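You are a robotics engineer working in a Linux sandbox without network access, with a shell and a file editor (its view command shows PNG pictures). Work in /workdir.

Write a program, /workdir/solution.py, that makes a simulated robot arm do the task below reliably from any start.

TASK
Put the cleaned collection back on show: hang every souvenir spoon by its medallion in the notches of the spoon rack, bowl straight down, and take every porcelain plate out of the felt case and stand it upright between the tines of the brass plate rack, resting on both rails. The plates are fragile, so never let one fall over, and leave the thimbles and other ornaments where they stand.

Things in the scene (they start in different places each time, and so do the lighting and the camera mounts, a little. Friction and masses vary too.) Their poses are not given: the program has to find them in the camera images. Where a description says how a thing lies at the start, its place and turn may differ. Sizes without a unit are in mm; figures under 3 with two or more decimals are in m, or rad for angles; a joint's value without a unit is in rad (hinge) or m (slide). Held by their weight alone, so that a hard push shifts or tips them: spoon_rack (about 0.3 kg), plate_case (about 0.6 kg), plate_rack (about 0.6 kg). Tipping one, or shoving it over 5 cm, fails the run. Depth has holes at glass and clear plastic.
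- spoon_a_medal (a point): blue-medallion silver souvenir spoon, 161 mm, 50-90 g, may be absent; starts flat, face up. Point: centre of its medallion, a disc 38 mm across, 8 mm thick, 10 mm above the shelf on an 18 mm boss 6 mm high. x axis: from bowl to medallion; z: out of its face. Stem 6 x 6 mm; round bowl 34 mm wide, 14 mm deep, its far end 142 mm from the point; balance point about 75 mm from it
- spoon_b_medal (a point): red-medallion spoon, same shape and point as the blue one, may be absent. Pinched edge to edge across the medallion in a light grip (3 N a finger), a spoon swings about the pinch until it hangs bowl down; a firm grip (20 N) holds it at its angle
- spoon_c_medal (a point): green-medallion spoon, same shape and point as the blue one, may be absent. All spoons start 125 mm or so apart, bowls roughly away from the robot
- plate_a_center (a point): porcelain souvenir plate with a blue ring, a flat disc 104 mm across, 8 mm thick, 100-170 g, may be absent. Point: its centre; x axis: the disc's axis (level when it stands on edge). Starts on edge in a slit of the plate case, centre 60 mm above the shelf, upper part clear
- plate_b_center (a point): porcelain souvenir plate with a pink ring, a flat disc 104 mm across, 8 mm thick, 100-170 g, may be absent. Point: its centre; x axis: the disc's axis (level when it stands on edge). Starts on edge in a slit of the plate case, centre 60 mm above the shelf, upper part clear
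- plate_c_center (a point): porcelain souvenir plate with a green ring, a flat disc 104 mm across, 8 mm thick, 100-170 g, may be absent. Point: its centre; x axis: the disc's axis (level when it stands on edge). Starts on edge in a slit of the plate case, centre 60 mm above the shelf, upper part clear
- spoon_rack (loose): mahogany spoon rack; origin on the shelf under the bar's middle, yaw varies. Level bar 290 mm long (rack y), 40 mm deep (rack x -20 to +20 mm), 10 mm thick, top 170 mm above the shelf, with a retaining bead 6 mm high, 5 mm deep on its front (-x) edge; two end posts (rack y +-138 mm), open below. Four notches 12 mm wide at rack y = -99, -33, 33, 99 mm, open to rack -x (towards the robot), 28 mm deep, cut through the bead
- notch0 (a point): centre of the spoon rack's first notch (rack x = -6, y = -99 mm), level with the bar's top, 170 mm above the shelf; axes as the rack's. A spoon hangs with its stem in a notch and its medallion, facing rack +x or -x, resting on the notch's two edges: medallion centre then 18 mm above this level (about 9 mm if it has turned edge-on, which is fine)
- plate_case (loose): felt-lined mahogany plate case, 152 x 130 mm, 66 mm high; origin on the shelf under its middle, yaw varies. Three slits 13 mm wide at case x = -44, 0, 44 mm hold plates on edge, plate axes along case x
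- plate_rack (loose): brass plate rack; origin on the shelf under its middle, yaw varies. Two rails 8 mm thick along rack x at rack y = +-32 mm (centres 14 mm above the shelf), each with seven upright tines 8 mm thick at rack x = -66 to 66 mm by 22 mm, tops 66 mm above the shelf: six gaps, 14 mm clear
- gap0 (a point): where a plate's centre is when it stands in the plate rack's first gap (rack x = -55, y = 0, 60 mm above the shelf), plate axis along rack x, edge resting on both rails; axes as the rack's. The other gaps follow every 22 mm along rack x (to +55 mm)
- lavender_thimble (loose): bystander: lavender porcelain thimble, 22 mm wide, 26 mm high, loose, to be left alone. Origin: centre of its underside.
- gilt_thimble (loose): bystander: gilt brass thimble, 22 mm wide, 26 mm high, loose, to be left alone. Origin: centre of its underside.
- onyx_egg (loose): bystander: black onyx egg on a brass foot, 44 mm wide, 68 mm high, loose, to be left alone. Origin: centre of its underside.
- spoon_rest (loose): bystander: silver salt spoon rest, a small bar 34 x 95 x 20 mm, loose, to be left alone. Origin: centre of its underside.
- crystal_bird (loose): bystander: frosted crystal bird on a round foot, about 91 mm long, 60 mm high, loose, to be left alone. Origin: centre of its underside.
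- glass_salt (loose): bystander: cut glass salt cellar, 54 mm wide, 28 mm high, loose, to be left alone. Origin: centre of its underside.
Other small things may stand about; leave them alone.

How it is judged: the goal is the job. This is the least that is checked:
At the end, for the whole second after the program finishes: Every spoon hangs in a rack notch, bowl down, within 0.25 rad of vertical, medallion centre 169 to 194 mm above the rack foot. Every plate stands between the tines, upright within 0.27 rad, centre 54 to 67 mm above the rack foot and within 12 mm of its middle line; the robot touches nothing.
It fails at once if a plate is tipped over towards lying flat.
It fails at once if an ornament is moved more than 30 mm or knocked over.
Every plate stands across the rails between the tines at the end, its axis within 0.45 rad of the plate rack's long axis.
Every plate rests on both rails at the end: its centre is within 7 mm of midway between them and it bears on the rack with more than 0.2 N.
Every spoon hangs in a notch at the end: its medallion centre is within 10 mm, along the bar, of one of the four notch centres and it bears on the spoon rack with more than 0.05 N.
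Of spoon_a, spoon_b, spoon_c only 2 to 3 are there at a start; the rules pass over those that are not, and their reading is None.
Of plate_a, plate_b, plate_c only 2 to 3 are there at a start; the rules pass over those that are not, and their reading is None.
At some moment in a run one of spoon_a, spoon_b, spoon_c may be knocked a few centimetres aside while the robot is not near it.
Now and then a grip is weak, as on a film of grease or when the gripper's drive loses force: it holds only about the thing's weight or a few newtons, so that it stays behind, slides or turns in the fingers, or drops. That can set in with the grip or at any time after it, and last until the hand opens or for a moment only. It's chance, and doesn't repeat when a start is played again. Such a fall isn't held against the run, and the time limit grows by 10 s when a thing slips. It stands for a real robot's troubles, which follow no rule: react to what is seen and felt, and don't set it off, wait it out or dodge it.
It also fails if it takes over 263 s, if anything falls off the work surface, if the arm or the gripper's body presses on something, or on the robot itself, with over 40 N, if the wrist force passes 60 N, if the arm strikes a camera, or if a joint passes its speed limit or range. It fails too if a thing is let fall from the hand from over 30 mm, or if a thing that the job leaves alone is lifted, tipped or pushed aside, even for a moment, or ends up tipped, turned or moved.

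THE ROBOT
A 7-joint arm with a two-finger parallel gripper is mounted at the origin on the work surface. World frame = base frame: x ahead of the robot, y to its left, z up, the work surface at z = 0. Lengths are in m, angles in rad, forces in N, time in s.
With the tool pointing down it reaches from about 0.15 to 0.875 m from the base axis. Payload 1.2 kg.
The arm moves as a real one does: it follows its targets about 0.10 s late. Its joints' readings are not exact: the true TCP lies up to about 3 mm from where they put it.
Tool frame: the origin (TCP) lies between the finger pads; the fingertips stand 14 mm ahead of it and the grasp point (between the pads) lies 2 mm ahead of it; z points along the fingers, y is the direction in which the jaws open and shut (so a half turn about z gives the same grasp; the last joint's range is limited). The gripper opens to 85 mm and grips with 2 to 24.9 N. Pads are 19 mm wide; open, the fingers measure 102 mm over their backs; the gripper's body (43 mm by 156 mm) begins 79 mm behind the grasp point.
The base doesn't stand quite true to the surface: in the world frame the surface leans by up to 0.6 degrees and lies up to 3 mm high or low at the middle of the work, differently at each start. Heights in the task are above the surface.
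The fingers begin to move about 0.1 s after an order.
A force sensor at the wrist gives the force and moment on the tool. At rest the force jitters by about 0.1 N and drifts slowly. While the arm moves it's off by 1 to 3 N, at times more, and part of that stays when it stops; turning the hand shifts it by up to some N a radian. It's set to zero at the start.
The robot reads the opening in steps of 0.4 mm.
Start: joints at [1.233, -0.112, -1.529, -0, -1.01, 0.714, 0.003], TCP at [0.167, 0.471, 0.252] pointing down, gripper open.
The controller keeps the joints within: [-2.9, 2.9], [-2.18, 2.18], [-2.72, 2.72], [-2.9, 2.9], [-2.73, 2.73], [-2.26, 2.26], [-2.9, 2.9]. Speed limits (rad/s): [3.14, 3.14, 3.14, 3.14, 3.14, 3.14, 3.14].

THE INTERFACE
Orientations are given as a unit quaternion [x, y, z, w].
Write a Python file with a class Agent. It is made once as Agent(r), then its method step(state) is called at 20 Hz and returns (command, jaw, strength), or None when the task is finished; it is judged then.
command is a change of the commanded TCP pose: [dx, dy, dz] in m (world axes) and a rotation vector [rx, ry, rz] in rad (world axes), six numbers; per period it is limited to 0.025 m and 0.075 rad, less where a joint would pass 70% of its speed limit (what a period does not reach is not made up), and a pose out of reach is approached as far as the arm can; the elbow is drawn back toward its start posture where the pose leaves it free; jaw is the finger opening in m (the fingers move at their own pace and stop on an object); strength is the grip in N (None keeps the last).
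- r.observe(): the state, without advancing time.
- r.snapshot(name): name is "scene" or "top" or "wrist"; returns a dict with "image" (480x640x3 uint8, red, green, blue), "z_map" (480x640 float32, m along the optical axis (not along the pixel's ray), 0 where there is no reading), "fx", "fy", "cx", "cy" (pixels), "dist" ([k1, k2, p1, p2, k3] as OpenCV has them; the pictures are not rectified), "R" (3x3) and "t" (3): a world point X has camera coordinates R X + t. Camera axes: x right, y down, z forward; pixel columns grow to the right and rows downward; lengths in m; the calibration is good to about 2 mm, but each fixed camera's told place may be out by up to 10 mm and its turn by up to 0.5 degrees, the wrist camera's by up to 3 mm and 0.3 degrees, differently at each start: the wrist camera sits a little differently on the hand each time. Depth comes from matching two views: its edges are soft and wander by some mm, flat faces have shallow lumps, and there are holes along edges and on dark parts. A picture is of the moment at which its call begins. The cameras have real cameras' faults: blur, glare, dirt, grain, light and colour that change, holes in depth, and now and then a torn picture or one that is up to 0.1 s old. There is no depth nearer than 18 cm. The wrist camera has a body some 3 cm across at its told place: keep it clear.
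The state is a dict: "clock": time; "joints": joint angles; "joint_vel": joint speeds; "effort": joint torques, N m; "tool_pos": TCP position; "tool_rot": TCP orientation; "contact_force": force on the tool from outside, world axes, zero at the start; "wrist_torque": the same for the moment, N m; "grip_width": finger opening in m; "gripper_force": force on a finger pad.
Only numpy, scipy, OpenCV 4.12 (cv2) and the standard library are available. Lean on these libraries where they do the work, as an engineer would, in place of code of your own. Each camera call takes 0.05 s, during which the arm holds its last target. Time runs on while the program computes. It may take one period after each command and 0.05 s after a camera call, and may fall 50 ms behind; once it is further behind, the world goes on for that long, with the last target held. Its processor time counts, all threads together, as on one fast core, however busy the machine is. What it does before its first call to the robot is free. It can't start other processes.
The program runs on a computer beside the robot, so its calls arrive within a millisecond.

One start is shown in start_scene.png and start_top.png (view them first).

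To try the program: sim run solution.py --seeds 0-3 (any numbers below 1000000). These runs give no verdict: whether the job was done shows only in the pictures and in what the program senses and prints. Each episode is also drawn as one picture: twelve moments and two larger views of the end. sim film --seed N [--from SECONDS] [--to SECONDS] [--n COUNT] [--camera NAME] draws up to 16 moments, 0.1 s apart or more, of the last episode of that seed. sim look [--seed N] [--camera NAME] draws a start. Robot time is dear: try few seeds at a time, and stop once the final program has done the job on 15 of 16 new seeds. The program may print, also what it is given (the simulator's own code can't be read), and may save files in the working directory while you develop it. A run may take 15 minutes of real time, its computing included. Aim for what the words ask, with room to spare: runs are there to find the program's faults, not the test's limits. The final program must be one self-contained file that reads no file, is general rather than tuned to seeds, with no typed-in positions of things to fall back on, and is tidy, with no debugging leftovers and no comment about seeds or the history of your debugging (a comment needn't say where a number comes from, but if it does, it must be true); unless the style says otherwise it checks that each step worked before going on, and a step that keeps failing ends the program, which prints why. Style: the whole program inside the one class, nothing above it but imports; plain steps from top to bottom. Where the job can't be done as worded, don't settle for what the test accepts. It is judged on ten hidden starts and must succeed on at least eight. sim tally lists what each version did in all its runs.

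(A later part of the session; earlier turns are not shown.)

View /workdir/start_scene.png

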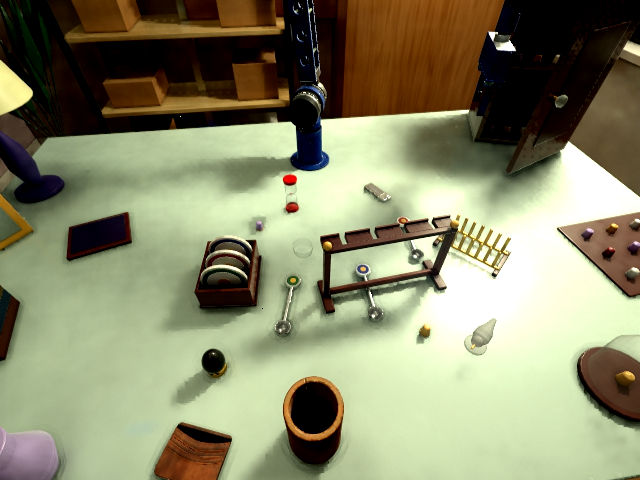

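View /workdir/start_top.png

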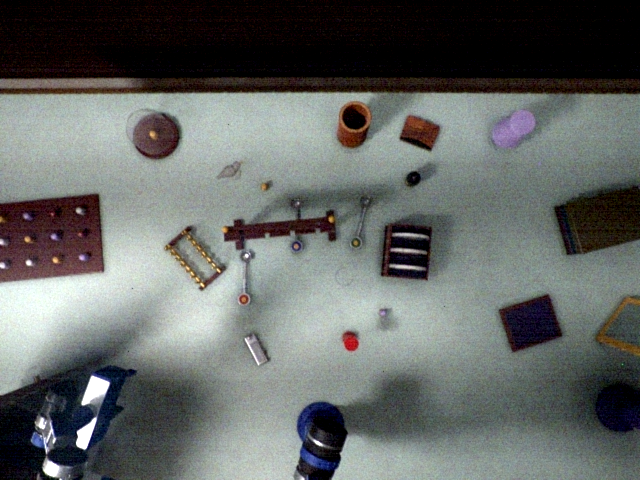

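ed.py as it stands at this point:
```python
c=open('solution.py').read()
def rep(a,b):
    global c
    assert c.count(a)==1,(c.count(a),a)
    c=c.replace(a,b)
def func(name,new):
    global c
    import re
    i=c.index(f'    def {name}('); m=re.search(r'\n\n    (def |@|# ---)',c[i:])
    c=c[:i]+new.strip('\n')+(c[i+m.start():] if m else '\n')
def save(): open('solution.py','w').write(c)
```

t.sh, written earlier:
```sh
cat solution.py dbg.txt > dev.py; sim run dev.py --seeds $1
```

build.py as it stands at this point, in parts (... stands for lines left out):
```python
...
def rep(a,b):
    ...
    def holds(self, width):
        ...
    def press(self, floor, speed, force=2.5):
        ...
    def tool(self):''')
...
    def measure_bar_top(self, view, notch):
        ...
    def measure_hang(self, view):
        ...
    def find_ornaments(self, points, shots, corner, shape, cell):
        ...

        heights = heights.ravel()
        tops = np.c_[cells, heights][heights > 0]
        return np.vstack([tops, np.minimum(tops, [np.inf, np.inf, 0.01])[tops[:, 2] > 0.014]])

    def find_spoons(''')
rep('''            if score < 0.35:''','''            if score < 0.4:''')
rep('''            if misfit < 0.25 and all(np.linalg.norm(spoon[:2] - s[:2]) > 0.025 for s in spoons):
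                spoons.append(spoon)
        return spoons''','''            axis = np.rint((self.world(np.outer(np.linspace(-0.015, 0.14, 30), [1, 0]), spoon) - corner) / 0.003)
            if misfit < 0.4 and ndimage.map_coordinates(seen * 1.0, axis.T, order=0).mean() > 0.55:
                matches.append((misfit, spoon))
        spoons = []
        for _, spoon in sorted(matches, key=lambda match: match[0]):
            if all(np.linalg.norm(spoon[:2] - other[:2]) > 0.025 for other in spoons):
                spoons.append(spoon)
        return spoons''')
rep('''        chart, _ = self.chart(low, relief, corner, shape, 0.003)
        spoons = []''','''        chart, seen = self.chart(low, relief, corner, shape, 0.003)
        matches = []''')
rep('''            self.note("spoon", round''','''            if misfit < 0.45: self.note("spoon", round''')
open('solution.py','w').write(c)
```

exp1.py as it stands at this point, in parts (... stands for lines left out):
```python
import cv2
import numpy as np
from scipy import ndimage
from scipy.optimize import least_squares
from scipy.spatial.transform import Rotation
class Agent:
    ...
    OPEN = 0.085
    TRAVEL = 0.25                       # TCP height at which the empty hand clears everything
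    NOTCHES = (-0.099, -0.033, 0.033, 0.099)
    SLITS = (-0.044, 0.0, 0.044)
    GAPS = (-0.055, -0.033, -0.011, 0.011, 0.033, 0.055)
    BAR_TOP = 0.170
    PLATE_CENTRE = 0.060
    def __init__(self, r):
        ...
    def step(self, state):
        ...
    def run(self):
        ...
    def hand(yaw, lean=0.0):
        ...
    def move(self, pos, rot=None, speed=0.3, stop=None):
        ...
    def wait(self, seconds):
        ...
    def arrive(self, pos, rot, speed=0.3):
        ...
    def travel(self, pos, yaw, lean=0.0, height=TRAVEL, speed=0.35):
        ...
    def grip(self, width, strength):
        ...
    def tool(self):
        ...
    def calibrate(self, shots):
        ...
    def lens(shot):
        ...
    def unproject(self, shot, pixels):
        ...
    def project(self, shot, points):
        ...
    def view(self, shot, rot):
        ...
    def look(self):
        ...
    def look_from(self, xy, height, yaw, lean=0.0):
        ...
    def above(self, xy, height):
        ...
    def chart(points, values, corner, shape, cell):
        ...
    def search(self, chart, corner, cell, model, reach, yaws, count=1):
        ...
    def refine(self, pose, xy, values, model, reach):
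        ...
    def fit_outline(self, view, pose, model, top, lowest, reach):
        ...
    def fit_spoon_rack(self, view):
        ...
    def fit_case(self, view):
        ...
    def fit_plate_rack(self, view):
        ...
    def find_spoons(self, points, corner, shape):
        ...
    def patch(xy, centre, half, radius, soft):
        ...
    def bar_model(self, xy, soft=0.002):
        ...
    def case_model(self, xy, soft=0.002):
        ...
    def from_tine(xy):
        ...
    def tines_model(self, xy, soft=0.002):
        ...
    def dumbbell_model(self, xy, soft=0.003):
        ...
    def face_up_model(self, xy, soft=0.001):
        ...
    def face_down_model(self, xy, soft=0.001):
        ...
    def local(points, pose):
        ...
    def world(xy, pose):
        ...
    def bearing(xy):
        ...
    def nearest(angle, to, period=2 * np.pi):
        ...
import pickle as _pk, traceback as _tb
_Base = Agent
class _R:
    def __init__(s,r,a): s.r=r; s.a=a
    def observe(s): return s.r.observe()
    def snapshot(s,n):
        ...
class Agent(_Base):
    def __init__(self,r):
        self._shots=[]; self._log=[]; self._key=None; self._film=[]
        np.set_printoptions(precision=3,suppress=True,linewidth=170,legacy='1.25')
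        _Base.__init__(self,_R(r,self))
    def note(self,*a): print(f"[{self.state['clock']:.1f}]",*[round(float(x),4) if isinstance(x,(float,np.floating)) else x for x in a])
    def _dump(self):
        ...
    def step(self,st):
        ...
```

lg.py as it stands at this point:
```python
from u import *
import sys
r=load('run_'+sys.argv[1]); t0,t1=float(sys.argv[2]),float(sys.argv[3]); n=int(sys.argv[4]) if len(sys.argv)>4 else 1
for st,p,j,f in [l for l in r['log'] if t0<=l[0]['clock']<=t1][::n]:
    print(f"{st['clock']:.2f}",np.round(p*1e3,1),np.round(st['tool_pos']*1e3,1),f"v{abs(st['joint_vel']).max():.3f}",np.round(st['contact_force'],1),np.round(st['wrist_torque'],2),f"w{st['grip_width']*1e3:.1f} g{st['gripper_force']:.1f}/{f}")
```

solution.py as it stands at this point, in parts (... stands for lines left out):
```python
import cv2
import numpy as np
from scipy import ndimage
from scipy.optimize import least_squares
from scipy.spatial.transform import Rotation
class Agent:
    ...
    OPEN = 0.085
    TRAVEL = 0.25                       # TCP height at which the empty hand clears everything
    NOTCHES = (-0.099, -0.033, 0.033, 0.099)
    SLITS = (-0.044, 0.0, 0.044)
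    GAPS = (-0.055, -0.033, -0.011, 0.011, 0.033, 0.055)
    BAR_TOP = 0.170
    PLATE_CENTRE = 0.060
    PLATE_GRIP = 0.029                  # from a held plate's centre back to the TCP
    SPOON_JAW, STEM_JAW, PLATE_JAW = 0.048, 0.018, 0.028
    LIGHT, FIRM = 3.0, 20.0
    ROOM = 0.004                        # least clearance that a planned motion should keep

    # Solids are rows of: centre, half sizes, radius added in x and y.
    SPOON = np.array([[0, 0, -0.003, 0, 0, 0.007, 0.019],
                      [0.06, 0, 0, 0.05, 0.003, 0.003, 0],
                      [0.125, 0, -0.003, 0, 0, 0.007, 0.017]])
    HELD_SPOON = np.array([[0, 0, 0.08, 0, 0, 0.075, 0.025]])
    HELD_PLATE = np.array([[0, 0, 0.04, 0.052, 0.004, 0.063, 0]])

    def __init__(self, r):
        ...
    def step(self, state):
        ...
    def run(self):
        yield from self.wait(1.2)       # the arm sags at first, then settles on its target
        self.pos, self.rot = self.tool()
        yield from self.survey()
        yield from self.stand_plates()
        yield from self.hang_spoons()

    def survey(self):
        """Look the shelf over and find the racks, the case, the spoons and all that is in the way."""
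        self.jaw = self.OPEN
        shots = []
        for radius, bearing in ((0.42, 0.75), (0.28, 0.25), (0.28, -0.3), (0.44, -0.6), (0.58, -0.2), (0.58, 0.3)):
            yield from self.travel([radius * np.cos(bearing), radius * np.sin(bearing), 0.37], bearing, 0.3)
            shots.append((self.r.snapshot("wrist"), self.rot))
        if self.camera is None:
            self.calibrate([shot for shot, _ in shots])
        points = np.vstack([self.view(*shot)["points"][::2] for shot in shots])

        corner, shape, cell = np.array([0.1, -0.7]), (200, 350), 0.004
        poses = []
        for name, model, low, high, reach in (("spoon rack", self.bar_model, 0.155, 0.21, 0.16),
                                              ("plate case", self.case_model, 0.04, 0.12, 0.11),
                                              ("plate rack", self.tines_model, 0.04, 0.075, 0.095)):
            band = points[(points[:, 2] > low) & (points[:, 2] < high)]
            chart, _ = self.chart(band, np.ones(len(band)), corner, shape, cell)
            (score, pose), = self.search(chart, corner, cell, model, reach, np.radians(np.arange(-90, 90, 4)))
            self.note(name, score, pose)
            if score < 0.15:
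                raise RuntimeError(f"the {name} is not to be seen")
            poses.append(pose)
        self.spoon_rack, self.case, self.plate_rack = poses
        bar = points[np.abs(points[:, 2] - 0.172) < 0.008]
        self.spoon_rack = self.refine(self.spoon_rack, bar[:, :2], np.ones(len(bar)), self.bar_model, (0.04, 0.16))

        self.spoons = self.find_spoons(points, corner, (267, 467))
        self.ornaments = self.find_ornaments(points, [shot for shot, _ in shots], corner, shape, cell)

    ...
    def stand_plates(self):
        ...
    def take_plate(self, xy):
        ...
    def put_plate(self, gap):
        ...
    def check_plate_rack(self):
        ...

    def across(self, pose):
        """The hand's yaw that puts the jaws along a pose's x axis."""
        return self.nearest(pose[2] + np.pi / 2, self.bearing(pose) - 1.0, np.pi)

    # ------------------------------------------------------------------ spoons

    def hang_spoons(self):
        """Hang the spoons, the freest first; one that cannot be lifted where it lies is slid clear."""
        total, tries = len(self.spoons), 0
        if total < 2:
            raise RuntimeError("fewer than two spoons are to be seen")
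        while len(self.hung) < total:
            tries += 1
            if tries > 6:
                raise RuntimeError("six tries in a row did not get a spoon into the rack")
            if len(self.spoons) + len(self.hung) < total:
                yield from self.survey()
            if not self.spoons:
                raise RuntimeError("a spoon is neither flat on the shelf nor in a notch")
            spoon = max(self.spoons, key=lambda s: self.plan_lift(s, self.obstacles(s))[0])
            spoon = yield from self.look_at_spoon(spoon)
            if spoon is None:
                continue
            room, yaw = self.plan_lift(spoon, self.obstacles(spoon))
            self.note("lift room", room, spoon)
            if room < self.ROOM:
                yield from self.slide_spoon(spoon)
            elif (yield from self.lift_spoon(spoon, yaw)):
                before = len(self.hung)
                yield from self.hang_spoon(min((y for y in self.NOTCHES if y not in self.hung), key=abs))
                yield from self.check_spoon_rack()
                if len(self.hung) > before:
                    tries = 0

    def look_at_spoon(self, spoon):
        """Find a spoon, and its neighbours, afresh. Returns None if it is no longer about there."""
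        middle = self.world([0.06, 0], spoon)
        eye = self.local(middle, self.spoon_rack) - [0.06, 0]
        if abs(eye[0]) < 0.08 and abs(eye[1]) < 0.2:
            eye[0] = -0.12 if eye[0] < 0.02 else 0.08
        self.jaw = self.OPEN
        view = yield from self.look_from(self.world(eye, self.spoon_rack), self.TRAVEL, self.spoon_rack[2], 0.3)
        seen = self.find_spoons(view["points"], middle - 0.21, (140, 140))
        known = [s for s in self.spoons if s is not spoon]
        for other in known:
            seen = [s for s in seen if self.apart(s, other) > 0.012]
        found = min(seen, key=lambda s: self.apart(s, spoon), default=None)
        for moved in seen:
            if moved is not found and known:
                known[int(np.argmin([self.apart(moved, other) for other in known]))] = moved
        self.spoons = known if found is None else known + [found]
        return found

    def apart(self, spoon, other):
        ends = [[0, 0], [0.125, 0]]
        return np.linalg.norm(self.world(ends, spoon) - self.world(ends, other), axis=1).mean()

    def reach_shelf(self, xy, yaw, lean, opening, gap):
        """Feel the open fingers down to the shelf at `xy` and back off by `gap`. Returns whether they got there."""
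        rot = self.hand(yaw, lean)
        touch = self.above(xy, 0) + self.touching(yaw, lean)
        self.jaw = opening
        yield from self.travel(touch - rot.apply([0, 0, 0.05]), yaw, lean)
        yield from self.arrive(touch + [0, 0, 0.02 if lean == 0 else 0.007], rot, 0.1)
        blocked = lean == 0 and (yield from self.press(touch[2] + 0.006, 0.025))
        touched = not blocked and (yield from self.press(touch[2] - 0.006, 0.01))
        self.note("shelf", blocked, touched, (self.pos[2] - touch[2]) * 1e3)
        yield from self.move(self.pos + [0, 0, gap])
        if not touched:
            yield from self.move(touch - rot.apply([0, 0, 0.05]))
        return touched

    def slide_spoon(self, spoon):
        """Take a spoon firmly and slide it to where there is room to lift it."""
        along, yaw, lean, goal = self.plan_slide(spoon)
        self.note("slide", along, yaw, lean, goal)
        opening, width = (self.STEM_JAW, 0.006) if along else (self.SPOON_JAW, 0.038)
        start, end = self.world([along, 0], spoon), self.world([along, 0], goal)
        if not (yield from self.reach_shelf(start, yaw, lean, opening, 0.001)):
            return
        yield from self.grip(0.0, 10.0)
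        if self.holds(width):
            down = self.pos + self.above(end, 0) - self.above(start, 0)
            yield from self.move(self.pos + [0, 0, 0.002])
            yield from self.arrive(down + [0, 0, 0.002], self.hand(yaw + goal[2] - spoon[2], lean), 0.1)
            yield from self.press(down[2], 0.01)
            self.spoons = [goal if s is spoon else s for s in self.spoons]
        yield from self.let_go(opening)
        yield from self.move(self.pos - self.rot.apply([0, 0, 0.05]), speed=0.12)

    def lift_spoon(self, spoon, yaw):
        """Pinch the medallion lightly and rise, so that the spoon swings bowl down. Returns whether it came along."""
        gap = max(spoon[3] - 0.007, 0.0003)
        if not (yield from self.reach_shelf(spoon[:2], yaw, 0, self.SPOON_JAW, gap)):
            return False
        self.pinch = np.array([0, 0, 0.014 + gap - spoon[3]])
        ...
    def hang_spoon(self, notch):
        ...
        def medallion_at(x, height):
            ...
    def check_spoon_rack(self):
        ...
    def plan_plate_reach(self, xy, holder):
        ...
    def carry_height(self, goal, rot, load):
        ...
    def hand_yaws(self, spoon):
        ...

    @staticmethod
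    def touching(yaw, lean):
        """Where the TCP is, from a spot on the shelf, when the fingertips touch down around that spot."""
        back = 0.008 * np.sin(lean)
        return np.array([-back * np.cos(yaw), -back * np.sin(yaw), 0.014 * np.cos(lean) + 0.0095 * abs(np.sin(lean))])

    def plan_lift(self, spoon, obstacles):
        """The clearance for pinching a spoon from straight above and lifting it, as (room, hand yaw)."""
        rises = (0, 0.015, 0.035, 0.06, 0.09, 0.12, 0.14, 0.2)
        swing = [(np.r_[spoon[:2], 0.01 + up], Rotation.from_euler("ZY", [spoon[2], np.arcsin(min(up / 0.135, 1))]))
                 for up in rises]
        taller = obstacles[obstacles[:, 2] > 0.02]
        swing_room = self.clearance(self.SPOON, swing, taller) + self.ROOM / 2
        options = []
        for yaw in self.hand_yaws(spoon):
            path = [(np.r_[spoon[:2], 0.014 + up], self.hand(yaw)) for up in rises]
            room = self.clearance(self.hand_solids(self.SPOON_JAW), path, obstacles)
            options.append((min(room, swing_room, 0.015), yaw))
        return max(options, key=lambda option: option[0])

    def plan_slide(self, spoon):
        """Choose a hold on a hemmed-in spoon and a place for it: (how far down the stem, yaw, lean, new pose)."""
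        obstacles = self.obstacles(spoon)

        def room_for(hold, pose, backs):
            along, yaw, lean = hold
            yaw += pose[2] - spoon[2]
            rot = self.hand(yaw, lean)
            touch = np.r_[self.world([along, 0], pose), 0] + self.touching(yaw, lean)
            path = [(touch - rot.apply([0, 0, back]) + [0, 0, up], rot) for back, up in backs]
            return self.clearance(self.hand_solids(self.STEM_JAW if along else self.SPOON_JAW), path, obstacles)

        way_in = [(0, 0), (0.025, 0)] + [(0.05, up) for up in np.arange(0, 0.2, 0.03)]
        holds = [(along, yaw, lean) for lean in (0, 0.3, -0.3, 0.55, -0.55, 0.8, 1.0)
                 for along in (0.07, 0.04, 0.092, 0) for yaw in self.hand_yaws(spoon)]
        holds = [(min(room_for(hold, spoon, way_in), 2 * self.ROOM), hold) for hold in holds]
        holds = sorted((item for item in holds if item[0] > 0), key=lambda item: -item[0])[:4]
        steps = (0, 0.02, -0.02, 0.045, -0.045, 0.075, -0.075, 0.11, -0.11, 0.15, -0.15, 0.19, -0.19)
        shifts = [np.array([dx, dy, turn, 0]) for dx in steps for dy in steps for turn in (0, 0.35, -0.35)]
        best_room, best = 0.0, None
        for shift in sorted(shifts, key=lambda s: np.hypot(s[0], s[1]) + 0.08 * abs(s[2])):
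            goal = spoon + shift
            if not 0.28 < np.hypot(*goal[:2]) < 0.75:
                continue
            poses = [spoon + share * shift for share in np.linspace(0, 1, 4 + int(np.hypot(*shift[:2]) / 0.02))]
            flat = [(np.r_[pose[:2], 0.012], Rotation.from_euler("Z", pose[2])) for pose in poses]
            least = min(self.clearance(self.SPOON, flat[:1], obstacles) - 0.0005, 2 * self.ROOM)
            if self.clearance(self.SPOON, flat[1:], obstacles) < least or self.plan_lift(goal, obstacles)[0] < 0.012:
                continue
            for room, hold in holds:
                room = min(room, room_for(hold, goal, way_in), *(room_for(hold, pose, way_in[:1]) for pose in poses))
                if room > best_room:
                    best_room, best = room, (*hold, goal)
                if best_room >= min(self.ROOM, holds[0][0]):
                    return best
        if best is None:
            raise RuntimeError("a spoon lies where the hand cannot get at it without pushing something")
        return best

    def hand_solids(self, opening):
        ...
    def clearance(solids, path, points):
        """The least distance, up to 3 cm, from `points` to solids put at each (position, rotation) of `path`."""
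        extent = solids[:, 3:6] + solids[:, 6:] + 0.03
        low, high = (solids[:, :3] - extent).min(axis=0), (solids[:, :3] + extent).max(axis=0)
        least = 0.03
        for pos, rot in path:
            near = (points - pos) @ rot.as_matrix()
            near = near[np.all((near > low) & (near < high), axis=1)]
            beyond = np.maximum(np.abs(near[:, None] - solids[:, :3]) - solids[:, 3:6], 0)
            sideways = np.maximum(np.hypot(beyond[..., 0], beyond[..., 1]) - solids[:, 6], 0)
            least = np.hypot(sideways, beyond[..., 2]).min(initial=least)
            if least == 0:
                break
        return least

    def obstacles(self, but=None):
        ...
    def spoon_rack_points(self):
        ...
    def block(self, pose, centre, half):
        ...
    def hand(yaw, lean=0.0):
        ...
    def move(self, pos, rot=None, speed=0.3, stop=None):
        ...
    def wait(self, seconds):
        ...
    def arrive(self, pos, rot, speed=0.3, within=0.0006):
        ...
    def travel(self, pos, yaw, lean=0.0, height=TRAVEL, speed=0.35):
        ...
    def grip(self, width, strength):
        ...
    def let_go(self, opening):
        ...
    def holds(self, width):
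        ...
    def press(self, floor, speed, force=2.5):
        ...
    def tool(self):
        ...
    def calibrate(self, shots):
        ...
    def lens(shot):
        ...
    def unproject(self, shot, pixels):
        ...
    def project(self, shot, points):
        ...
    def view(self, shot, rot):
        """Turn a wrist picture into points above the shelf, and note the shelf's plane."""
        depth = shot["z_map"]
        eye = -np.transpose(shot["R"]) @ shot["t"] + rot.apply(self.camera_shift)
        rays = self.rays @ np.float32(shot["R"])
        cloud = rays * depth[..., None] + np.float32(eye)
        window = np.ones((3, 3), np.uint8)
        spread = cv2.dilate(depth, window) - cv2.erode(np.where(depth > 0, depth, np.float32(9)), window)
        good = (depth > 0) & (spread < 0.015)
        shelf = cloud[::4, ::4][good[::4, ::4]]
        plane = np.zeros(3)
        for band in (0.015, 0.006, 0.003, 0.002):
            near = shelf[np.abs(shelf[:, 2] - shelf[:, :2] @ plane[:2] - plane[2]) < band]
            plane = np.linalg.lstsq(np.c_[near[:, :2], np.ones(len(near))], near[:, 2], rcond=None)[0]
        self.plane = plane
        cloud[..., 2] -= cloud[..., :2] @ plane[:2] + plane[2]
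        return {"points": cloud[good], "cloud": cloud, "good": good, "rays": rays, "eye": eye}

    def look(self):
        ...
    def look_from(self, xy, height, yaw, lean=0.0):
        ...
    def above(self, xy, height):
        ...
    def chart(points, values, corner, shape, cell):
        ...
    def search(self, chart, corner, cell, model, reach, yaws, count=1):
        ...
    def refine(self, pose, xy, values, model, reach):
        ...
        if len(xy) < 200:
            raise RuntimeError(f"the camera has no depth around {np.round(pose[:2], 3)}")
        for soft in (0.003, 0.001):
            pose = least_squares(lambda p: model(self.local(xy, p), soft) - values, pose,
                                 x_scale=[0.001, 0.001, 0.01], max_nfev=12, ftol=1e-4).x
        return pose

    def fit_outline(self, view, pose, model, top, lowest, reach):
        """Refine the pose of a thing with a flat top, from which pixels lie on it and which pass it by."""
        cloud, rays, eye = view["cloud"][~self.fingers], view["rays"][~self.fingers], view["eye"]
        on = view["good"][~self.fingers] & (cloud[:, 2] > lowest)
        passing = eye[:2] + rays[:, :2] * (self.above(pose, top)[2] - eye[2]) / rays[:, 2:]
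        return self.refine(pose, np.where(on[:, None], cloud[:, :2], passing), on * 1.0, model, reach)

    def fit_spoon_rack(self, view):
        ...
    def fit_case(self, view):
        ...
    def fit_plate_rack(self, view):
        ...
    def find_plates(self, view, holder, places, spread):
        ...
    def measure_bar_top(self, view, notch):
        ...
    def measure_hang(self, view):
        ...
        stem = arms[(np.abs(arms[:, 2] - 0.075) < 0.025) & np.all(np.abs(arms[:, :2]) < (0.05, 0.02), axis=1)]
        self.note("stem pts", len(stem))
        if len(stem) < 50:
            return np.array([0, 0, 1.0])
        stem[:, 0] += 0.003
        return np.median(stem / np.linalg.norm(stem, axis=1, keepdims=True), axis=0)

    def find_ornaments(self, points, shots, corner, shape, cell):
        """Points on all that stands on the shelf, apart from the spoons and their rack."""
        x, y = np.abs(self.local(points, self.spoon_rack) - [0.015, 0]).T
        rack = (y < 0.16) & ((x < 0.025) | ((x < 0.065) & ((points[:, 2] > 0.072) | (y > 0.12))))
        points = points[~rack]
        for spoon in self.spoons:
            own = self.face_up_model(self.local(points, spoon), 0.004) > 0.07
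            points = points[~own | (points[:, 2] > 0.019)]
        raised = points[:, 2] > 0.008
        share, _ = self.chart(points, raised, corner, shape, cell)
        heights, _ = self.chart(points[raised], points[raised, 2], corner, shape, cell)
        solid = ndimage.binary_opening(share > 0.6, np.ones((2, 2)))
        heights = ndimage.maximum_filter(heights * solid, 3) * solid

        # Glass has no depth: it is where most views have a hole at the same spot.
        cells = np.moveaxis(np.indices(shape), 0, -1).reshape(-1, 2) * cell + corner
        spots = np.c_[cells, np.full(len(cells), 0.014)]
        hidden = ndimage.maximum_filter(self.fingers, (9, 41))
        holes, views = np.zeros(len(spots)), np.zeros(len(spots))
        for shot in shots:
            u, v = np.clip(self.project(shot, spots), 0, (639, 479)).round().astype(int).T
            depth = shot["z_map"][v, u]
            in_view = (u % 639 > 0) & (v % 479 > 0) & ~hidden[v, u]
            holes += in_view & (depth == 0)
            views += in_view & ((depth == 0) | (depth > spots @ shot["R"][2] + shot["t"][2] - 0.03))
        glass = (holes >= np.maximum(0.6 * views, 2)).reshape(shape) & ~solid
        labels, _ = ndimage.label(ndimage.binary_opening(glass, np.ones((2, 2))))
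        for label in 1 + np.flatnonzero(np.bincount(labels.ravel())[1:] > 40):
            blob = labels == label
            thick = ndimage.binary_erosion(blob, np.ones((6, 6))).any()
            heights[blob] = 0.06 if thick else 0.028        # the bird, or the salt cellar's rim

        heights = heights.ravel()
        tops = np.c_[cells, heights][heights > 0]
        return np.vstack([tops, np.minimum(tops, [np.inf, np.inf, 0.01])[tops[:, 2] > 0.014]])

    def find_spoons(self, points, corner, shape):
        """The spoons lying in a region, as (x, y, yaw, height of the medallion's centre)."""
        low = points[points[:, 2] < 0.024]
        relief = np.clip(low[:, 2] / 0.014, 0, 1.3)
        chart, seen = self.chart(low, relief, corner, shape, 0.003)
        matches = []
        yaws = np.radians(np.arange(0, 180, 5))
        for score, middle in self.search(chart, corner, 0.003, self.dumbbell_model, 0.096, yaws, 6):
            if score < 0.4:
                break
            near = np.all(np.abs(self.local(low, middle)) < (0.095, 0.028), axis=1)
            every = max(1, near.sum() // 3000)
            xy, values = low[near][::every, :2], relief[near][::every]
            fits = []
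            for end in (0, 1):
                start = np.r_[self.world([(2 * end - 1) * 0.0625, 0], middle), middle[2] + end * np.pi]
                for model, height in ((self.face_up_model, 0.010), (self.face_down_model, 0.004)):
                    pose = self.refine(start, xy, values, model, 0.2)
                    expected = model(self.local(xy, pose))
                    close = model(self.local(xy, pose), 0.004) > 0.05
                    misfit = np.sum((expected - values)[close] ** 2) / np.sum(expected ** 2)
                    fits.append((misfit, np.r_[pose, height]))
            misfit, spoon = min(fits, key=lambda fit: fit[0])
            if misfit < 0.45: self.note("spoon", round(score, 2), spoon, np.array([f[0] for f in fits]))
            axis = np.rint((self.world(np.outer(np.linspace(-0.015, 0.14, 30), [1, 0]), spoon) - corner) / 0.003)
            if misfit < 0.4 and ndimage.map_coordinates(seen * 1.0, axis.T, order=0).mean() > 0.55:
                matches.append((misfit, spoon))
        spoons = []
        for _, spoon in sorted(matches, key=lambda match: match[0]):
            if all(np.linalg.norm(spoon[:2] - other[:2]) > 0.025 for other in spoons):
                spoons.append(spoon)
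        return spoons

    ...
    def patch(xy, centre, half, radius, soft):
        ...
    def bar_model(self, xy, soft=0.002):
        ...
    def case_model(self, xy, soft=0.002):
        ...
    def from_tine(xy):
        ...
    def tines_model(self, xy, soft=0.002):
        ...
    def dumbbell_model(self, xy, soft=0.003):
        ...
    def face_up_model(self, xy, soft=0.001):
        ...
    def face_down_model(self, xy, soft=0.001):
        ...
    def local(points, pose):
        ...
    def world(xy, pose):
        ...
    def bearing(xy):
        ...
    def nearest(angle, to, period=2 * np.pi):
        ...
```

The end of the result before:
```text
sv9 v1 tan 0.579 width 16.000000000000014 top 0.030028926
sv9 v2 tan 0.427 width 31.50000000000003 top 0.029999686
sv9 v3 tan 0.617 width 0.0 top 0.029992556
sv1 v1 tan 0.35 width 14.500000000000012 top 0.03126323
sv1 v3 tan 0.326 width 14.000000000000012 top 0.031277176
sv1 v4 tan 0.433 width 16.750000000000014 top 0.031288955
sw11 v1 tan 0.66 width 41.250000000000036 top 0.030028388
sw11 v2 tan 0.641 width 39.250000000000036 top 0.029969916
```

```bash
cd /workdir; python3 - <<'E'
from ed import *
func('survey','''
    def survey(self):
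        """Look the shelf over and find the spoons and all that is in the way."""
        self.jaw = self.OPEN
        shots = []
        for radius, bearing in ((0.42, 0.75), (0.28, 0.25), (0.28, -0.3), (0.44, -0.6), (0.62, -0.2), (0.62, 0.3)):
            yield from self.travel([radius * np.cos(bearing), radius * np.sin(bearing), 0.37], bearing, 0.3)
            shots.append((self.r.snapshot("wrist"), self.rot))
        pictures = [shot for shot, _ in shots]
        first = self.camera is None
        if first:
            self.calibrate(pictures)
        points = np.vstack([self.view(*shot)["points"][::2] for shot in shots])
        if first:
            self.spoon_rack = self.find_fixture("spoon rack", points, self.bar_model, 0.155, 0.19, 0.16)
            self.case = self.find_fixture("plate case", points, self.case_model, 0.04, 0.12, 0.11)
            self.plate_rack = self.find_fixture("plate rack", points, self.tines_model, 0.04, 0.075, 0.095)
        self.spoons = self.find_spoons(points, self.CORNER, (267, 467))
        self.ornaments = self.find_ornaments(points, pictures)
''')
rep('''    def fit_outline(''','''    def find_fixture(self, name, points, model, low, high, reach):
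        """The pose at which `model` best matches the points between two heights."""
        band = points[(points[:, 2] > low) & (points[:, 2] < high)]
        chart, _ = self.chart(band, np.ones(len(band)), self.CORNER, self.CELLS, self.CELL)
        (score, pose), = self.search(chart, self.CORNER, self.CELL, model, reach, np.radians(np.arange(-90, 90, 4)))
        self.note(name, score, pose)
        if score < 0.15:
            raise RuntimeError(f"the {name} is not to be seen")
        return self.refine(pose, band[:, :2], np.ones(len(band)), model, reach)

    def fit_outline(''')
rep('''    def find_ornaments(self, points, shots, corner, shape, cell):
        """Points on all that stands on the shelf, apart from the spoons and their rack."""
''','''    def find_ornaments(self, points, shots):
        """Points on all that stands on the shelf, apart from the spoons and their rack."""
        corner, shape, cell = self.CORNER, self.CELLS, self.CELL
''')
rep('''
    # Solids are''','''    CORNER, CELLS, CELL = np.array([0.1, -0.7]), (200, 350), 0.004      # the grid laid over the arm's reach

    # Solids are''')
func('hang_spoons','''
    def hang_spoons(self):
        """Hang the spoons, the freest first; one that cannot be lifted where it lies is slid clear."""
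        total, tries = 2, 0
        while len(self.hung) < 3:
            if not self.spoons:
                yield from self.survey()
            if not self.spoons:
                break
            total = max(total, min(len(self.hung) + len(self.spoons), 3))
            tries += 1
            if tries > 6:
                raise RuntimeError("six tries in a row did not get a spoon into the rack")
            spoon = max(self.spoons, key=lambda s: (max(self.plan_lift(s, self.obstacles(s))[0], 0), -s[0]))
            spoon = yield from self.look_at_spoon(spoon)
            if spoon is None:
                yield from self.survey()
                continue
            room, yaw = self.plan_lift(spoon, self.obstacles(spoon))
            self.note("lift room", room, spoon)
            if room < self.ROOM:
                yield from self.slide_spoon(spoon)
            elif (yield from self.lift_spoon(spoon, yaw)):
                before = len(self.hung)
                yield from self.hang_spoon(min((y for y in self.NOTCHES if y not in self.hung), key=abs))
                yield from self.check_spoon_rack()
                if len(self.hung) > before:
                    tries = 0
                else:
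                    yield from self.survey()
        if len(self.hung) < total:
            raise RuntimeError("a spoon is neither flat on the shelf nor in a notch")
''')
func('look_at_spoon','''
    def look_at_spoon(self, spoon):
        """Find a spoon, and its neighbours, afresh. Returns None if it is no longer about there."""
        ends = self.world([[0, 0], [0.125, 0]], spoon)
        x, y = self.local(ends, self.spoon_rack).T
        under = x.max() > -0.04 and np.abs(y).min() < 0.17
        eye = [min(x.min() - 0.025, -0.13) if under else x.min() - 0.025, y.mean()]
        self.jaw = self.OPEN
        views = [(yield from self.look_from(self.world(eye, self.spoon_rack), 0.28, self.spoon_rack[2], 0.3))]
        if under:
            behind = self.world([0.12, y.mean()], self.spoon_rack)
            views.append((yield from self.look_from(behind, 0.28, self.spoon_rack[2], 0.05)))
            self.fit_spoon_rack(views[-1])
        seen = self.find_spoons(np.vstack([view["points"] for view in views]), ends.mean(axis=0) - 0.21, (140, 140))
        others = [other for other in self.spoons if other is not spoon]
        seen = [s for s in seen if all(self.apart(s, other) > 0.012 for other in others)]
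        found = min(seen, key=lambda s: self.apart(s, spoon), default=None)
        for moved in seen:
            if moved is not found:
                others = [other for other in others if self.apart(moved, other) > 0.08 or
                          other is not min(others, key=lambda s: self.apart(s, moved))] + [moved]
        self.spoons = others if found is None else others + [found]
        return found
''')
func('slide_spoon','''
    def slide_spoon(self, spoon):
        """Slide a spoon to where there is room to lift it. It stays on the shelf, to pass under the rack's low rail."""
        along, yaw, lean, goal = self.plan_slide(spoon)
        self.note("slide", along, yaw, lean, goal)
        opening, width = (self.STEM_JAW, 0.006) if along else (self.SPOON_JAW, 0.038)
        start, end = self.world([along, 0], spoon), self.world([along, 0], goal)
        if not (yield from self.reach_shelf(start, yaw, lean, opening, 0.002)):
            return
        yield from self.grip(0.0, self.LIGHT)
        if self.holds(width):
            way = np.r_[end - start, 0]
            yield from self.move(self.pos + way, self.hand(yaw + goal[2] - spoon[2], lean), 0.06)
            yield from self.wait(0.3)
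            if self.holds(width):
                self.spoons = [goal if s is spoon else s for s in self.spoons]
        yield from self.let_go(opening)
        yield from self.move(self.pos - self.rot.apply([0, 0, 0.05]), speed=0.12)
''')
rep('''        yield from self.move(self.pos + [0, 0, gap])
''','''        yield from self.move(self.pos + [0, 0, gap])
        yield from self.wait(0.15)
''')
rep('''            way = np.r_[end - start, 0]
''','''            way = np.r_[end - start, self.slope @ (end - start)]
''')
rep('''        points = np.vstack([self.view(*shot)["points"][::2] for shot in shots])
''','''        views = [self.view(*shot) for shot in shots]
        points = np.vstack([view["points"][::2] for view in views])
        below = np.array([view["below"] for view in views])
        self.slope = np.linalg.lstsq(np.c_[below[:, :2], np.ones(len(below))], below[:, 2], rcond=None)[0][:2]
''')
rep('''"rays": rays, "eye": eye}''','''"rays": rays, "eye": eye,
                "below": self.above(eye, 0)}''')
func('plan_lift','''
    def plan_lift(self, spoon, obstacles):
        """The clearance for pinching a spoon from straight above and lifting it, as (room, hand yaw)."""
        swing = [(np.r_[spoon[:2], 0.01 + 0.135 * np.sin(tilt)], Rotation.from_euler("ZY", [spoon[2], tilt]))
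                 for tilt in np.linspace(0, np.pi / 2, 12)]
        swing_room = self.clearance(self.SPOON, swing, obstacles)
        options = []
        for yaw in self.hand_yaws(spoon):
            rot = self.hand(yaw)
            path = [(np.r_[spoon[:2], 0.014 + up], rot) for up in np.arange(0, 0.2, 0.025)]
            room = self.clearance(self.hand_solids(self.SPOON_JAW), path, obstacles)
            options.append((min(room, swing_room, 0.015), yaw))
        return max(options, key=lambda option: option[0])
''')
rep('''        holds = [(along, yaw, lean) for lean in (0, 0.3, -0.3, 0.55, -0.55, 0.8, 1.0)
                 for along in (0.07, 0.04, 0.092, 0) for yaw in self.hand_yaws(spoon)]
''','''        holds = [(along, yaw, lean) for along in (0, 0.07, 0.04, 0.092)
                 for lean in (0, 0.3, -0.3, 0.55, -0.55, 0.8, 1.0) for yaw in self.hand_yaws(spoon)]
''')
rep('''            poses = [spoon + share * shift for share in np.linspace(0, 1, 4 + int(np.hypot(*shift[:2]) / 0.02))]
            flat = [(np.r_[pose[:2], 0.012], Rotation.from_euler("Z", pose[2])) for pose in poses]
            least = min(self.clearance(self.SPOON, flat[:1], obstacles) - 0.0005, 2 * self.ROOM)
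            if self.clearance(self.SPOON, flat[1:], obstacles) < least or self.plan_lift(goal, obstacles)[0] < 0.012:
                continue
''','''            length = np.hypot(*shift[:2]) + 0.125 * abs(shift[2])
            shares = np.linspace(0, 1, 6 + int(length / 0.012)) ** 1.5
            poses = [spoon + share * shift for share in shares]
            wanted = np.minimum(room_now - 0.0005 + 0.15 * length * shares, 0.007)
            if any(room_around(pose) < least for pose, least in zip(poses, wanted)):
                continue
            if self.plan_lift(goal, obstacles)[0] < 0.012:
                continue
''')
rep('''        way_in = [(0, 0)''','''        def room_around(pose):
            return self.clearance(self.SPOON, [(np.r_[pose[:2], 0.01], Rotation.from_euler("Z", pose[2]))], low)

        room_now = room_around(spoon)
        way_in = [(0, 0)''')
rep('''        obstacles = self.obstacles(spoon)

''','''        obstacles = self.obstacles(spoon)
        obstacles = obstacles[np.linalg.norm(obstacles[:, :2] - spoon[:2], axis=1) < 0.45]
        low = obstacles[obstacles[:, 2] < 0.03]

''')
rep('''            beyond = np.maximum(np.abs(near[:, None] - solids[:, :3]) - solids[:, 3:6], 0)
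            sideways = np.maximum(np.hypot(beyond[..., 0], beyond[..., 1]) - solids[:, 6], 0)
            least = np.hypot(sideways, beyond[..., 2]).min(initial=least)
            if least == 0:
                break
''','''            beyond = np.maximum(np.abs(near[:, None] - solids[:, :3]) - solids[:, 3:6], 0)
            sideways = np.hypot(beyond[..., 0], beyond[..., 1]) - solids[:, 6]
            distance = np.where(beyond[..., 2] > 0, np.hypot(np.maximum(sideways, 0), beyond[..., 2]), sideways)
            least = distance.min(initial=least)
            if least <= 0:
                break
''')
rep('''            if misfit < 0.4 and ndimage.map_coordinates(seen * 1.0, axis.T, order=0).mean() > 0.55:''','''            if misfit < 0.42 and ndimage.map_coordinates(raised, axis.T, order=0).mean() > 0.65:''')
rep('''        chart, seen = self.chart(low, relief, corner, shape, 0.003)
''','''        chart, _ = self.chart(low, relief, corner, shape, 0.003)
        raised = np.float32(ndimage.maximum_filter(chart, 3) > 0.18)
''')
rep("if score < 0.4:","if score < 0.35:")
save()
E
cat > dbg.txt <<'E'

import pickle as _pk, traceback as _tb, os as _os
_Base = Agent
class _R:
    def __init__(s,r,a): s.r=r; s.a=a; s.n=0
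    def observe(s): return s.r.observe()
    def snapshot(s,n):
        d=s.r.snapshot(n); st=s.r.observe()
        v={k:v for k,v in s.a.__dict__.items() if k not in('r','job','_log','rays','fingers')}
        _pk.dump(dict(d,name=n,st=st,vars=v),open(f'/workdir/d/run_{s.a._key}_s{s.n:03d}.pkl','wb')); s.n+=1; return d
class Agent(_Base):
    def __init__(self,r):
        self._log=None; self._key=None
        np.set_printoptions(precision=3,suppress=True,linewidth=170,legacy='1.25')
        _Base.__init__(self,_R(r,self))
    def note(self,*a): print(f"[{self.state['clock']:.1f}]",*[round(float(x),4) if isinstance(x,(float,np.floating)) else x for x in a])
    def step(self,st):
        if self._key is None:
            self._key=int(abs(st['joints'][0])*1e9+abs(st['effort'][1])*1e7)%100000; print('key',self._key)
            self._log=open(f'/workdir/d/run_{self._key}_log.pkl','wb')
        try: out=_Base.step(self,st)
        except Exception: print(_tb.format_exc()); out=None
        _pk.dump((st,np.array(getattr(self,"pos",st["tool_pos"])),self.jaw,self.strength),self._log); self._log.flush()
        if out is None: self.r.snapshot('scene'); self.r.snapshot('top')
        return out
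E
cat >> u.py <<'E'
import glob
def run(k,shots=True):
    f=open(f'/workdir/d/run_{k}_log.pkl','rb'); L=[]
    try:
        while 1: L.append(pickle.load(f))
    except Exception: pass
    S=[pickle.load(open(x,'rb')) for x in sorted(glob.glob(f'/workdir/d/run_{k}_s*.pkl'))] if shots else []
    return dict(log=L,shots=S)
def ag(r,i=-1):
    a=agent(dict(vars=r['shots'][i]['vars'])); s=r['shots'][0]
    a.rays=a.unproject(s,np.mgrid[:480,:640][::-1].reshape(2,-1).T).reshape(480,640,3).astype(np.float32)
    a.fingers=np.all([x['z_map']==0 for x in r['shots'][:6]],0); return a
E
sed -i "s/r=load('run_'+sys.argv\[1\])/r=run(sys.argv[1],False)/" lg.py
rm d/run_*; df -h /workdir | tail -1; time sh t.sh 0,1,3,8 > out.txt; grep -v '\] plate \(-\?0\|rack\|case\)\|carry\|stem pts\|pinch' out.txt
```

```text
/dev/vda        252G  3.0G   79G   4% /
seed 0: ran (168.62 s, 3.17 s of it while the program computed)
  peaks (forces smoothed over 0.04 s; joint_speed as a share of its limit): {'wrist_N': 5.59, 'joint_speed': 0.43}
  printed:
    key 42454
    [13.2] spoon rack 0.7753 [ 0.712  0.056 -0.175]
    [13.2] spoon 0.76 [ 0.5   -0.124  6.188  0.01 ] [0.603 0.55  0.266 0.596]
    [13.2] spoon 0.71 [ 0.509 -0.013  0.044  0.01 ] [0.289 0.664 0.687 0.618]
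    [13.2] spoon 0.7 [0.542 0.219 0.404 0.01 ] [0.193 0.533 0.639 0.497]
    [27.0] plate grasp False 0 0.0079 [-0.632 -2.518  0.045]
    [36.7] plate down True 0 -0.6894 [-0.359 -3.137  2.611]
    [49.7] plate grasp False 0 0.0079 [-0.376 -2.201 -0.053]
    [59.5] plate down True 0 -0.8537 [-0.217 -2.835  3.023]
    [72.6] plate grasp False 0 0.0079 [-0.292 -2.237  0.068]
    [82.6] plate down True 0 -0.8503 [-0.509 -2.729  3.589]
    [91.7] spoon 0.63 [ 0.509 -0.014  0.024  0.01 ] [0.094 0.509 0.534 0.487]
    [91.7] spoon 0.6 [ 0.5   -0.127  6.19   0.01 ] [0.588 0.593 0.148 0.613]
    [91.7] spoon 0.41 [ 0.509 -0.014  5.037  0.01 ] [0.83  0.533 0.361 0.561]
    [91.7] lift room 0.015 [ 0.509 -0.014  0.024  0.01 ]
    [96.9] shelf False True 3.6932
    [102.1] hang [-0.124  0.005  0.992] [ 712.335   57.829 -142.217] 0.1704 0.1699
    [107.3] seated True 5.8072 0.0376
    [111.0] spoon rack [ 712.459   57.83  -143.517] [0, 1260, 0, 0]
    [112.8] spoon 0.45 [0.474 0.236 0.309 0.01 ] [0.159 0.61  0.527 0.563]
    [112.8] lift room -0.0051 [0.474 0.236 0.309 0.01 ]
    [112.8] slide 0 0.3094 0 [0.474 0.191 0.309 0.01 ]
    [118.0] shelf False True 2.9509
    [125.2] spoon 0.6 [0.476 0.19  0.317 0.01 ] [0.092 0.509 0.534 0.479]
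    [125.2] lift room 0.015 [0.476 0.19  0.317 0.01 ]
    [130.2] shelf False True 3.4348
    [135.8] hang [-0.202  0.008  0.979] [ 712.474   57.613 -144.089] 0.1707 0.1698
    [140.7] seated True 1.5244 0.0376
    [143.7] spoon rack [ 712.506   57.985 -142.521] [0, 1053, 1317, 0]
    [148.7] spoon 0.62 [ 0.501 -0.124  6.189  0.01 ] [0.508 0.52  0.092 0.544]
    [148.7] lift room 0.0121 [ 0.501 -0.124  6.189  0.01 ]
    [153.4] shelf False True 3.7123
    [158.5] hang [-0.211 -0.011  0.977] [ 712.36    57.969 -142.752] 0.17 0.1702
    [163.5] seated True 3.8112 0.0376
    [167.1] spoon rack [ 712.473   57.91  -143.037] [1302, 978, 1168, 0]
    Done: 3 plates stand and 3 spoons hang.
seed 1: ran (180.95 s, 6.9 s of it while the program computed)
  peaks (forces smoothed over 0.04 s; joint_speed as a share of its limit): {'wrist_N': 5.06, 'joint_speed': 0.49}
  printed:
    key 61715
    [14.7] spoon rack 0.7543 [ 0.54  -0.052 -0.105]
    [14.7] spoon 0.72 [ 0.467 -0.043  0.241  0.01 ] [0.3   0.652 0.637 0.624]
    [14.7] spoon 0.71 [0.483 0.162 0.262 0.01 ] [0.236 0.602 0.632 0.577]
    [14.7] spoon 0.67 [ 0.523 -0.088  0.118  0.01 ] [0.314 0.67  0.674 0.649]
    [28.0] plate grasp False 0 0.0079 [-0.458  1.51   0.093]
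    [37.9] plate down True 0 0.2946 [-2.09   0.981  2.701]
    [51.2] plate grasp False 0 0.0079 [-0.55   1.316  0.569]
    [61.5] plate down True 0 -0.4005 [-1.736 -0.563  3.481]
    [74.6] plate grasp False 0 0.0079 [-0.338  1.464  0.589]
    [85.9] plate down True 0 -0.8768 [-2.041  0.39   2.049]
    [95.2] spoon 0.59 [0.484 0.16  0.267 0.01 ] [0.093 0.531 0.543 0.513]
    [95.2] lift room 0.0013 [0.484 0.16  0.267 0.01 ]
    [95.2] slide 0 0.2673 0.3 [0.484 0.18  0.267 0.01 ]
    [101.0] shelf False True 1.5763
    [106.2] spoon 0.57 [0.485 0.179 0.289 0.01 ] [0.093 0.541 0.549 0.527]
    [106.2] lift room 0.0129 [0.485 0.179 0.289 0.01 ]
    [112.0] shelf False True 2.5268
    [118.4] hang [-0.211  0.013  0.977] [542.494 -53.732 -79.541] 0.1685 0.1672
    [122.7] seated True 3.5682 0.0376
    [126.0] spoon rack [542.567 -53.896 -80.34 ] [0, 1277, 0, 0]
    [129.0] spoon 0.56 [ 0.466 -0.044  0.246  0.01 ] [0.186 0.663 0.575 0.644]
    [129.0] spoon 0.55 [ 0.521 -0.087  0.117  0.01 ] [0.15  0.62  0.565 0.634]
    [129.0] lift room 0.0 [ 0.466 -0.044  0.246  0.01 ]
    [129.0] slide 0 0.2465 0.55 [ 0.391 -0.044  0.246  0.01 ]
    [135.1] shelf False True -0.2701
    [144.3] spoon 0.53 [ 0.392 -0.045  0.232  0.01 ] [0.125 0.554 0.602 0.544]
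    [144.3] spoon 0.5 [ 0.483 -0.086  0.091  0.01 ] [0.199 0.679 0.623 0.661]
    [144.3] spoon 0.5 [0.425 0.07  5.489 0.01 ] [0.789 0.56  0.435 0.574]
    [144.3] lift room 0.0039 [ 0.392 -0.045  0.232  0.01 ]
    [144.3] slide 0 0.2321 0.3 [ 0.372 -0.045  0.232  0.01 ]
    [150.7] shelf False True -0.5791
    [157.1] spoon 0.37 [ 0.474 -0.09   5.151  0.01 ] [0.714 0.561 0.392 0.599]
    [172.8] spoon 0.64 [ 0.374 -0.045  0.219  0.01 ] [0.239 0.588 0.692 0.541]
    [172.8] spoon 0.59 [ 0.475 -0.091  0.103  0.01 ] [0.266 0.578 0.721 0.537]
    [178.3] spoon 0.52 [ 0.373 -0.046  0.223  0.01 ] [0.121 0.564 0.645 0.551]
    [178.3] spoon 0.47 [0.4   0.062 5.573 0.01 ] [0.846 0.524 0.407 0.553]
    [178.3] spoon 0.47 [ 0.474 -0.092  0.131  0.01 ] [0.173 0.615 0.615 0.594]
    [178.3] lift room -0.012 [ 0.373 -0.046  0.223  0.01 ]
    Stopped: a spoon lies where the hand cannot get at it without pushing something.
seed 3: ran (174.53 s, 5.28 s of it while the program computed)
  peaks (forces smoothed over 0.04 s; joint_speed as a share of its limit): {'wrist_N': 5.03, 'joint_speed': 0.45}
  printed:
    key 21072
    [14.4] spoon rack 0.8617 [0.668 0.008 0.035]
    [14.4] spoon 0.72 [ 0.403 -0.144  0.359  0.01 ] [0.202 0.559 0.553 0.544]
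    [14.4] spoon 0.72 [0.525 0.056 0.083 0.01 ] [0.192 0.547 0.651 0.511]
    [28.4] plate grasp False 0 0.0079 [-0.73  -0.572 -0.648]
    [37.5] plate down True 0 -0.2708 [ 0.203 -1.067  2.698]
    [51.4] plate grasp False 0 0.0079 [-0.501 -0.335 -0.308]
    [60.8] plate down True 0 -0.0385 [ 0.217 -0.966  2.667]
    [74.3] plate grasp False 0 0.0079 [-0.47  -0.485 -0.096]
    [84.1] plate down True 0 0.1582 [ 0.172 -1.058  2.771]
    [93.7] spoon 0.63 [0.507 0.151 6.034 0.01 ] [0.663 0.583 0.163 0.604]
    [93.7] spoon 0.59 [ 0.402 -0.146  0.364  0.01 ] [0.165 0.548 0.514 0.542]
    [93.7] spoon 0.43 [ 0.66  -0.134  2.938  0.01 ] [0.437 0.504 0.637 0.457]
    [93.7] spoon 0.37 [0.507 0.152 1.201 0.01 ] [0.313 0.503 1.01  0.513]
    [93.7] lift room 0.0 [0.507 0.151 6.034 0.01 ]
    [93.7] slide 0.07 -0.2493 0.3 [0.507 0.106 6.034 0.01 ]
    [100.1] shelf False True -3.066
    [105.9] spoon 0.65 [0.508 0.106 6.03  0.01 ] [0.516 0.457 0.087 0.481]
    [105.9] spoon 0.39 [0.508 0.106 0.891 0.01 ] [0.362 0.421 0.787 0.428]
    [105.9] spoon 0.37 [0.508 0.106 1.691 0.01 ] [0.32  0.556 1.083 0.518]
    [105.9] spoon 0.36 [0.508 0.105 2.382 0.01 ] [0.379 0.617 0.867 0.574]
    [105.9] spoon 0.35 [ 0.531 -0.111  6.129  0.004] [0.466 0.464 0.637 0.436]
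    [105.9] lift room 0.015 [0.508 0.106 6.03  0.01 ]
    [111.8] shelf False True -0.1222
    [121.1] hang [-0.137  0.001  0.99 ] [670.07    8.198  25.862] 0.1684 0.1693
    [125.3] seated True -0.5417 0.0376
    [128.8] spoon rack [669.861   8.454  24.248] [0, 1246, 0, 0]
    [130.9] spoon 0.61 [ 0.404 -0.144  0.371  0.01 ] [0.083 0.501 0.51  0.49 ]
    [130.9] lift room 0.0067 [ 0.404 -0.144  0.371  0.01 ]
    [136.4] shelf False True -0.281
    [137.5] SPOON STAYED [ 0.404 -0.144  0.028] 0.0325
    [141.2] spoon 0.65 [ 0.403 -0.139  0.338  0.01 ] [0.081 0.492 0.499 0.477]
    [141.2] lift room 0.0108 [ 0.403 -0.139  0.338  0.01 ]
    [146.6] shelf False True -0.3001
    [151.8] hang [-0.094 -0.018  0.995] [669.909   8.306  24.204] 0.1685 0.1691
    [157.3] seated True -0.4497 0.0376
    [160.9] spoon rack [669.737   8.643  24.899] [0, 1229, 1276, 0]
    [171.8] spoon 0.37 [ 0.892 -0.273  3.504  0.01 ] [0.844 0.635 0.413 0.631]
    Done: 3 plates stand and 2 spoons hang.
seed 8: ran (133.87 s, 5.17 s of it while the program computed)
  peaks (forces smoothed over 0.04 s; joint_speed as a share of its limit): {'wrist_N': 5.74, 'joint_speed': 0.48}
  printed:
    key 94484
    [12.9] spoon rack 0.7469 [0.604 0.1   0.035]
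    [12.9] spoon 0.74 [ 0.431 -0.168  5.761  0.01 ] [0.556 0.564 0.229 0.565]
    [12.9] spoon 0.73 [ 0.429 -0.097  5.873  0.01 ] [0.608 0.565 0.226 0.58 ]
    [12.9] spoon 0.64 [0.526 0.155 6.029 0.01 ] [0.599 0.578 0.255 0.615]
    [12.9] spoon 0.55 [ 0.43  -0.17   0.205  0.01 ] [0.397 0.556 0.727 0.538]
    [25.1] plate grasp False 0 0.0079 [1.282 1.426 0.028]
    [34.0] plate down True 0 0.327 [-0.017  0.904  3.995]
    [46.6] plate grasp False 0 0.0079 [1.272 1.33  0.123]
    [55.3] plate down True 0 6.7042 [-0.905  2.022  3.273]
    [68.0] plate grasp False 0 0.0079 [1.296 1.225 0.336]
    [77.6] plate down True 0 -0.8172 [-0.9    1.029  3.45 ]
    [85.3] spoon 0.6 [ 0.432 -0.168  5.767  0.01 ] [0.547 0.519 0.094 0.531]
    [85.3] spoon 0.58 [ 0.43  -0.095  5.879  0.01 ] [0.534 0.512 0.095 0.516]
    [85.3] spoon 0.46 [ 0.431 -0.168  0.2    0.01 ] [0.305 0.486 0.718 0.472]
    [85.3] lift room 0.015 [ 0.43  -0.095  5.879  0.01 ]
    [91.2] shelf False True 0.5498
    [96.4] hang [-0.14  -0.012  0.99 ] [602.4   102.352  61.605] 0.169 0.1683
    [101.0] seated True -0.1842 0.0376
    [104.2] spoon rack [602.122 102.221  62.515] [0, 1255, 0, 0]
    [106.5] spoon 0.63 [ 0.432 -0.167  5.768  0.01 ] [0.531 0.499 0.085 0.504]
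    [106.5] lift room 0.0138 [ 0.432 -0.167  5.768  0.01 ]
    [112.2] shelf False True 0.4683
    [117.8] hang [-0.081 -0.017  0.996] [602.252 102.443  60.4  ] 0.1693 0.1686
    [122.8] seated True -0.1308 0.0376
    [126.0] spoon rack [598.664 102.757  60.468] [0, 1202, 1259, 0]
    [130.1] spoon 0.58 [0.525 0.155 6.028 0.01 ] [0.553 0.541 0.137 0.565]
    [130.1] spoon 0.43 [0.63  0.246 4.834 0.01 ] [0.723 0.583 0.447 0.613]
    [130.1] lift room 0.0 [0.525 0.155 6.028 0.01 ]
    Stopped: a spoon lies where the hand cannot get at it without pushing something.
seed 0 drawn, picture: /workdir/pics/film_36_0.png
seed 1 drawn, picture: /workdir/pics/film_36_1.png
seed 3 drawn, picture: /workdir/pics/film_36_3.png
seed 8 drawn, picture: /workdir/pics/film_36_8.png
4 run

real	3m5.714s
user	0m0.026s
sys	0m0.017s
```

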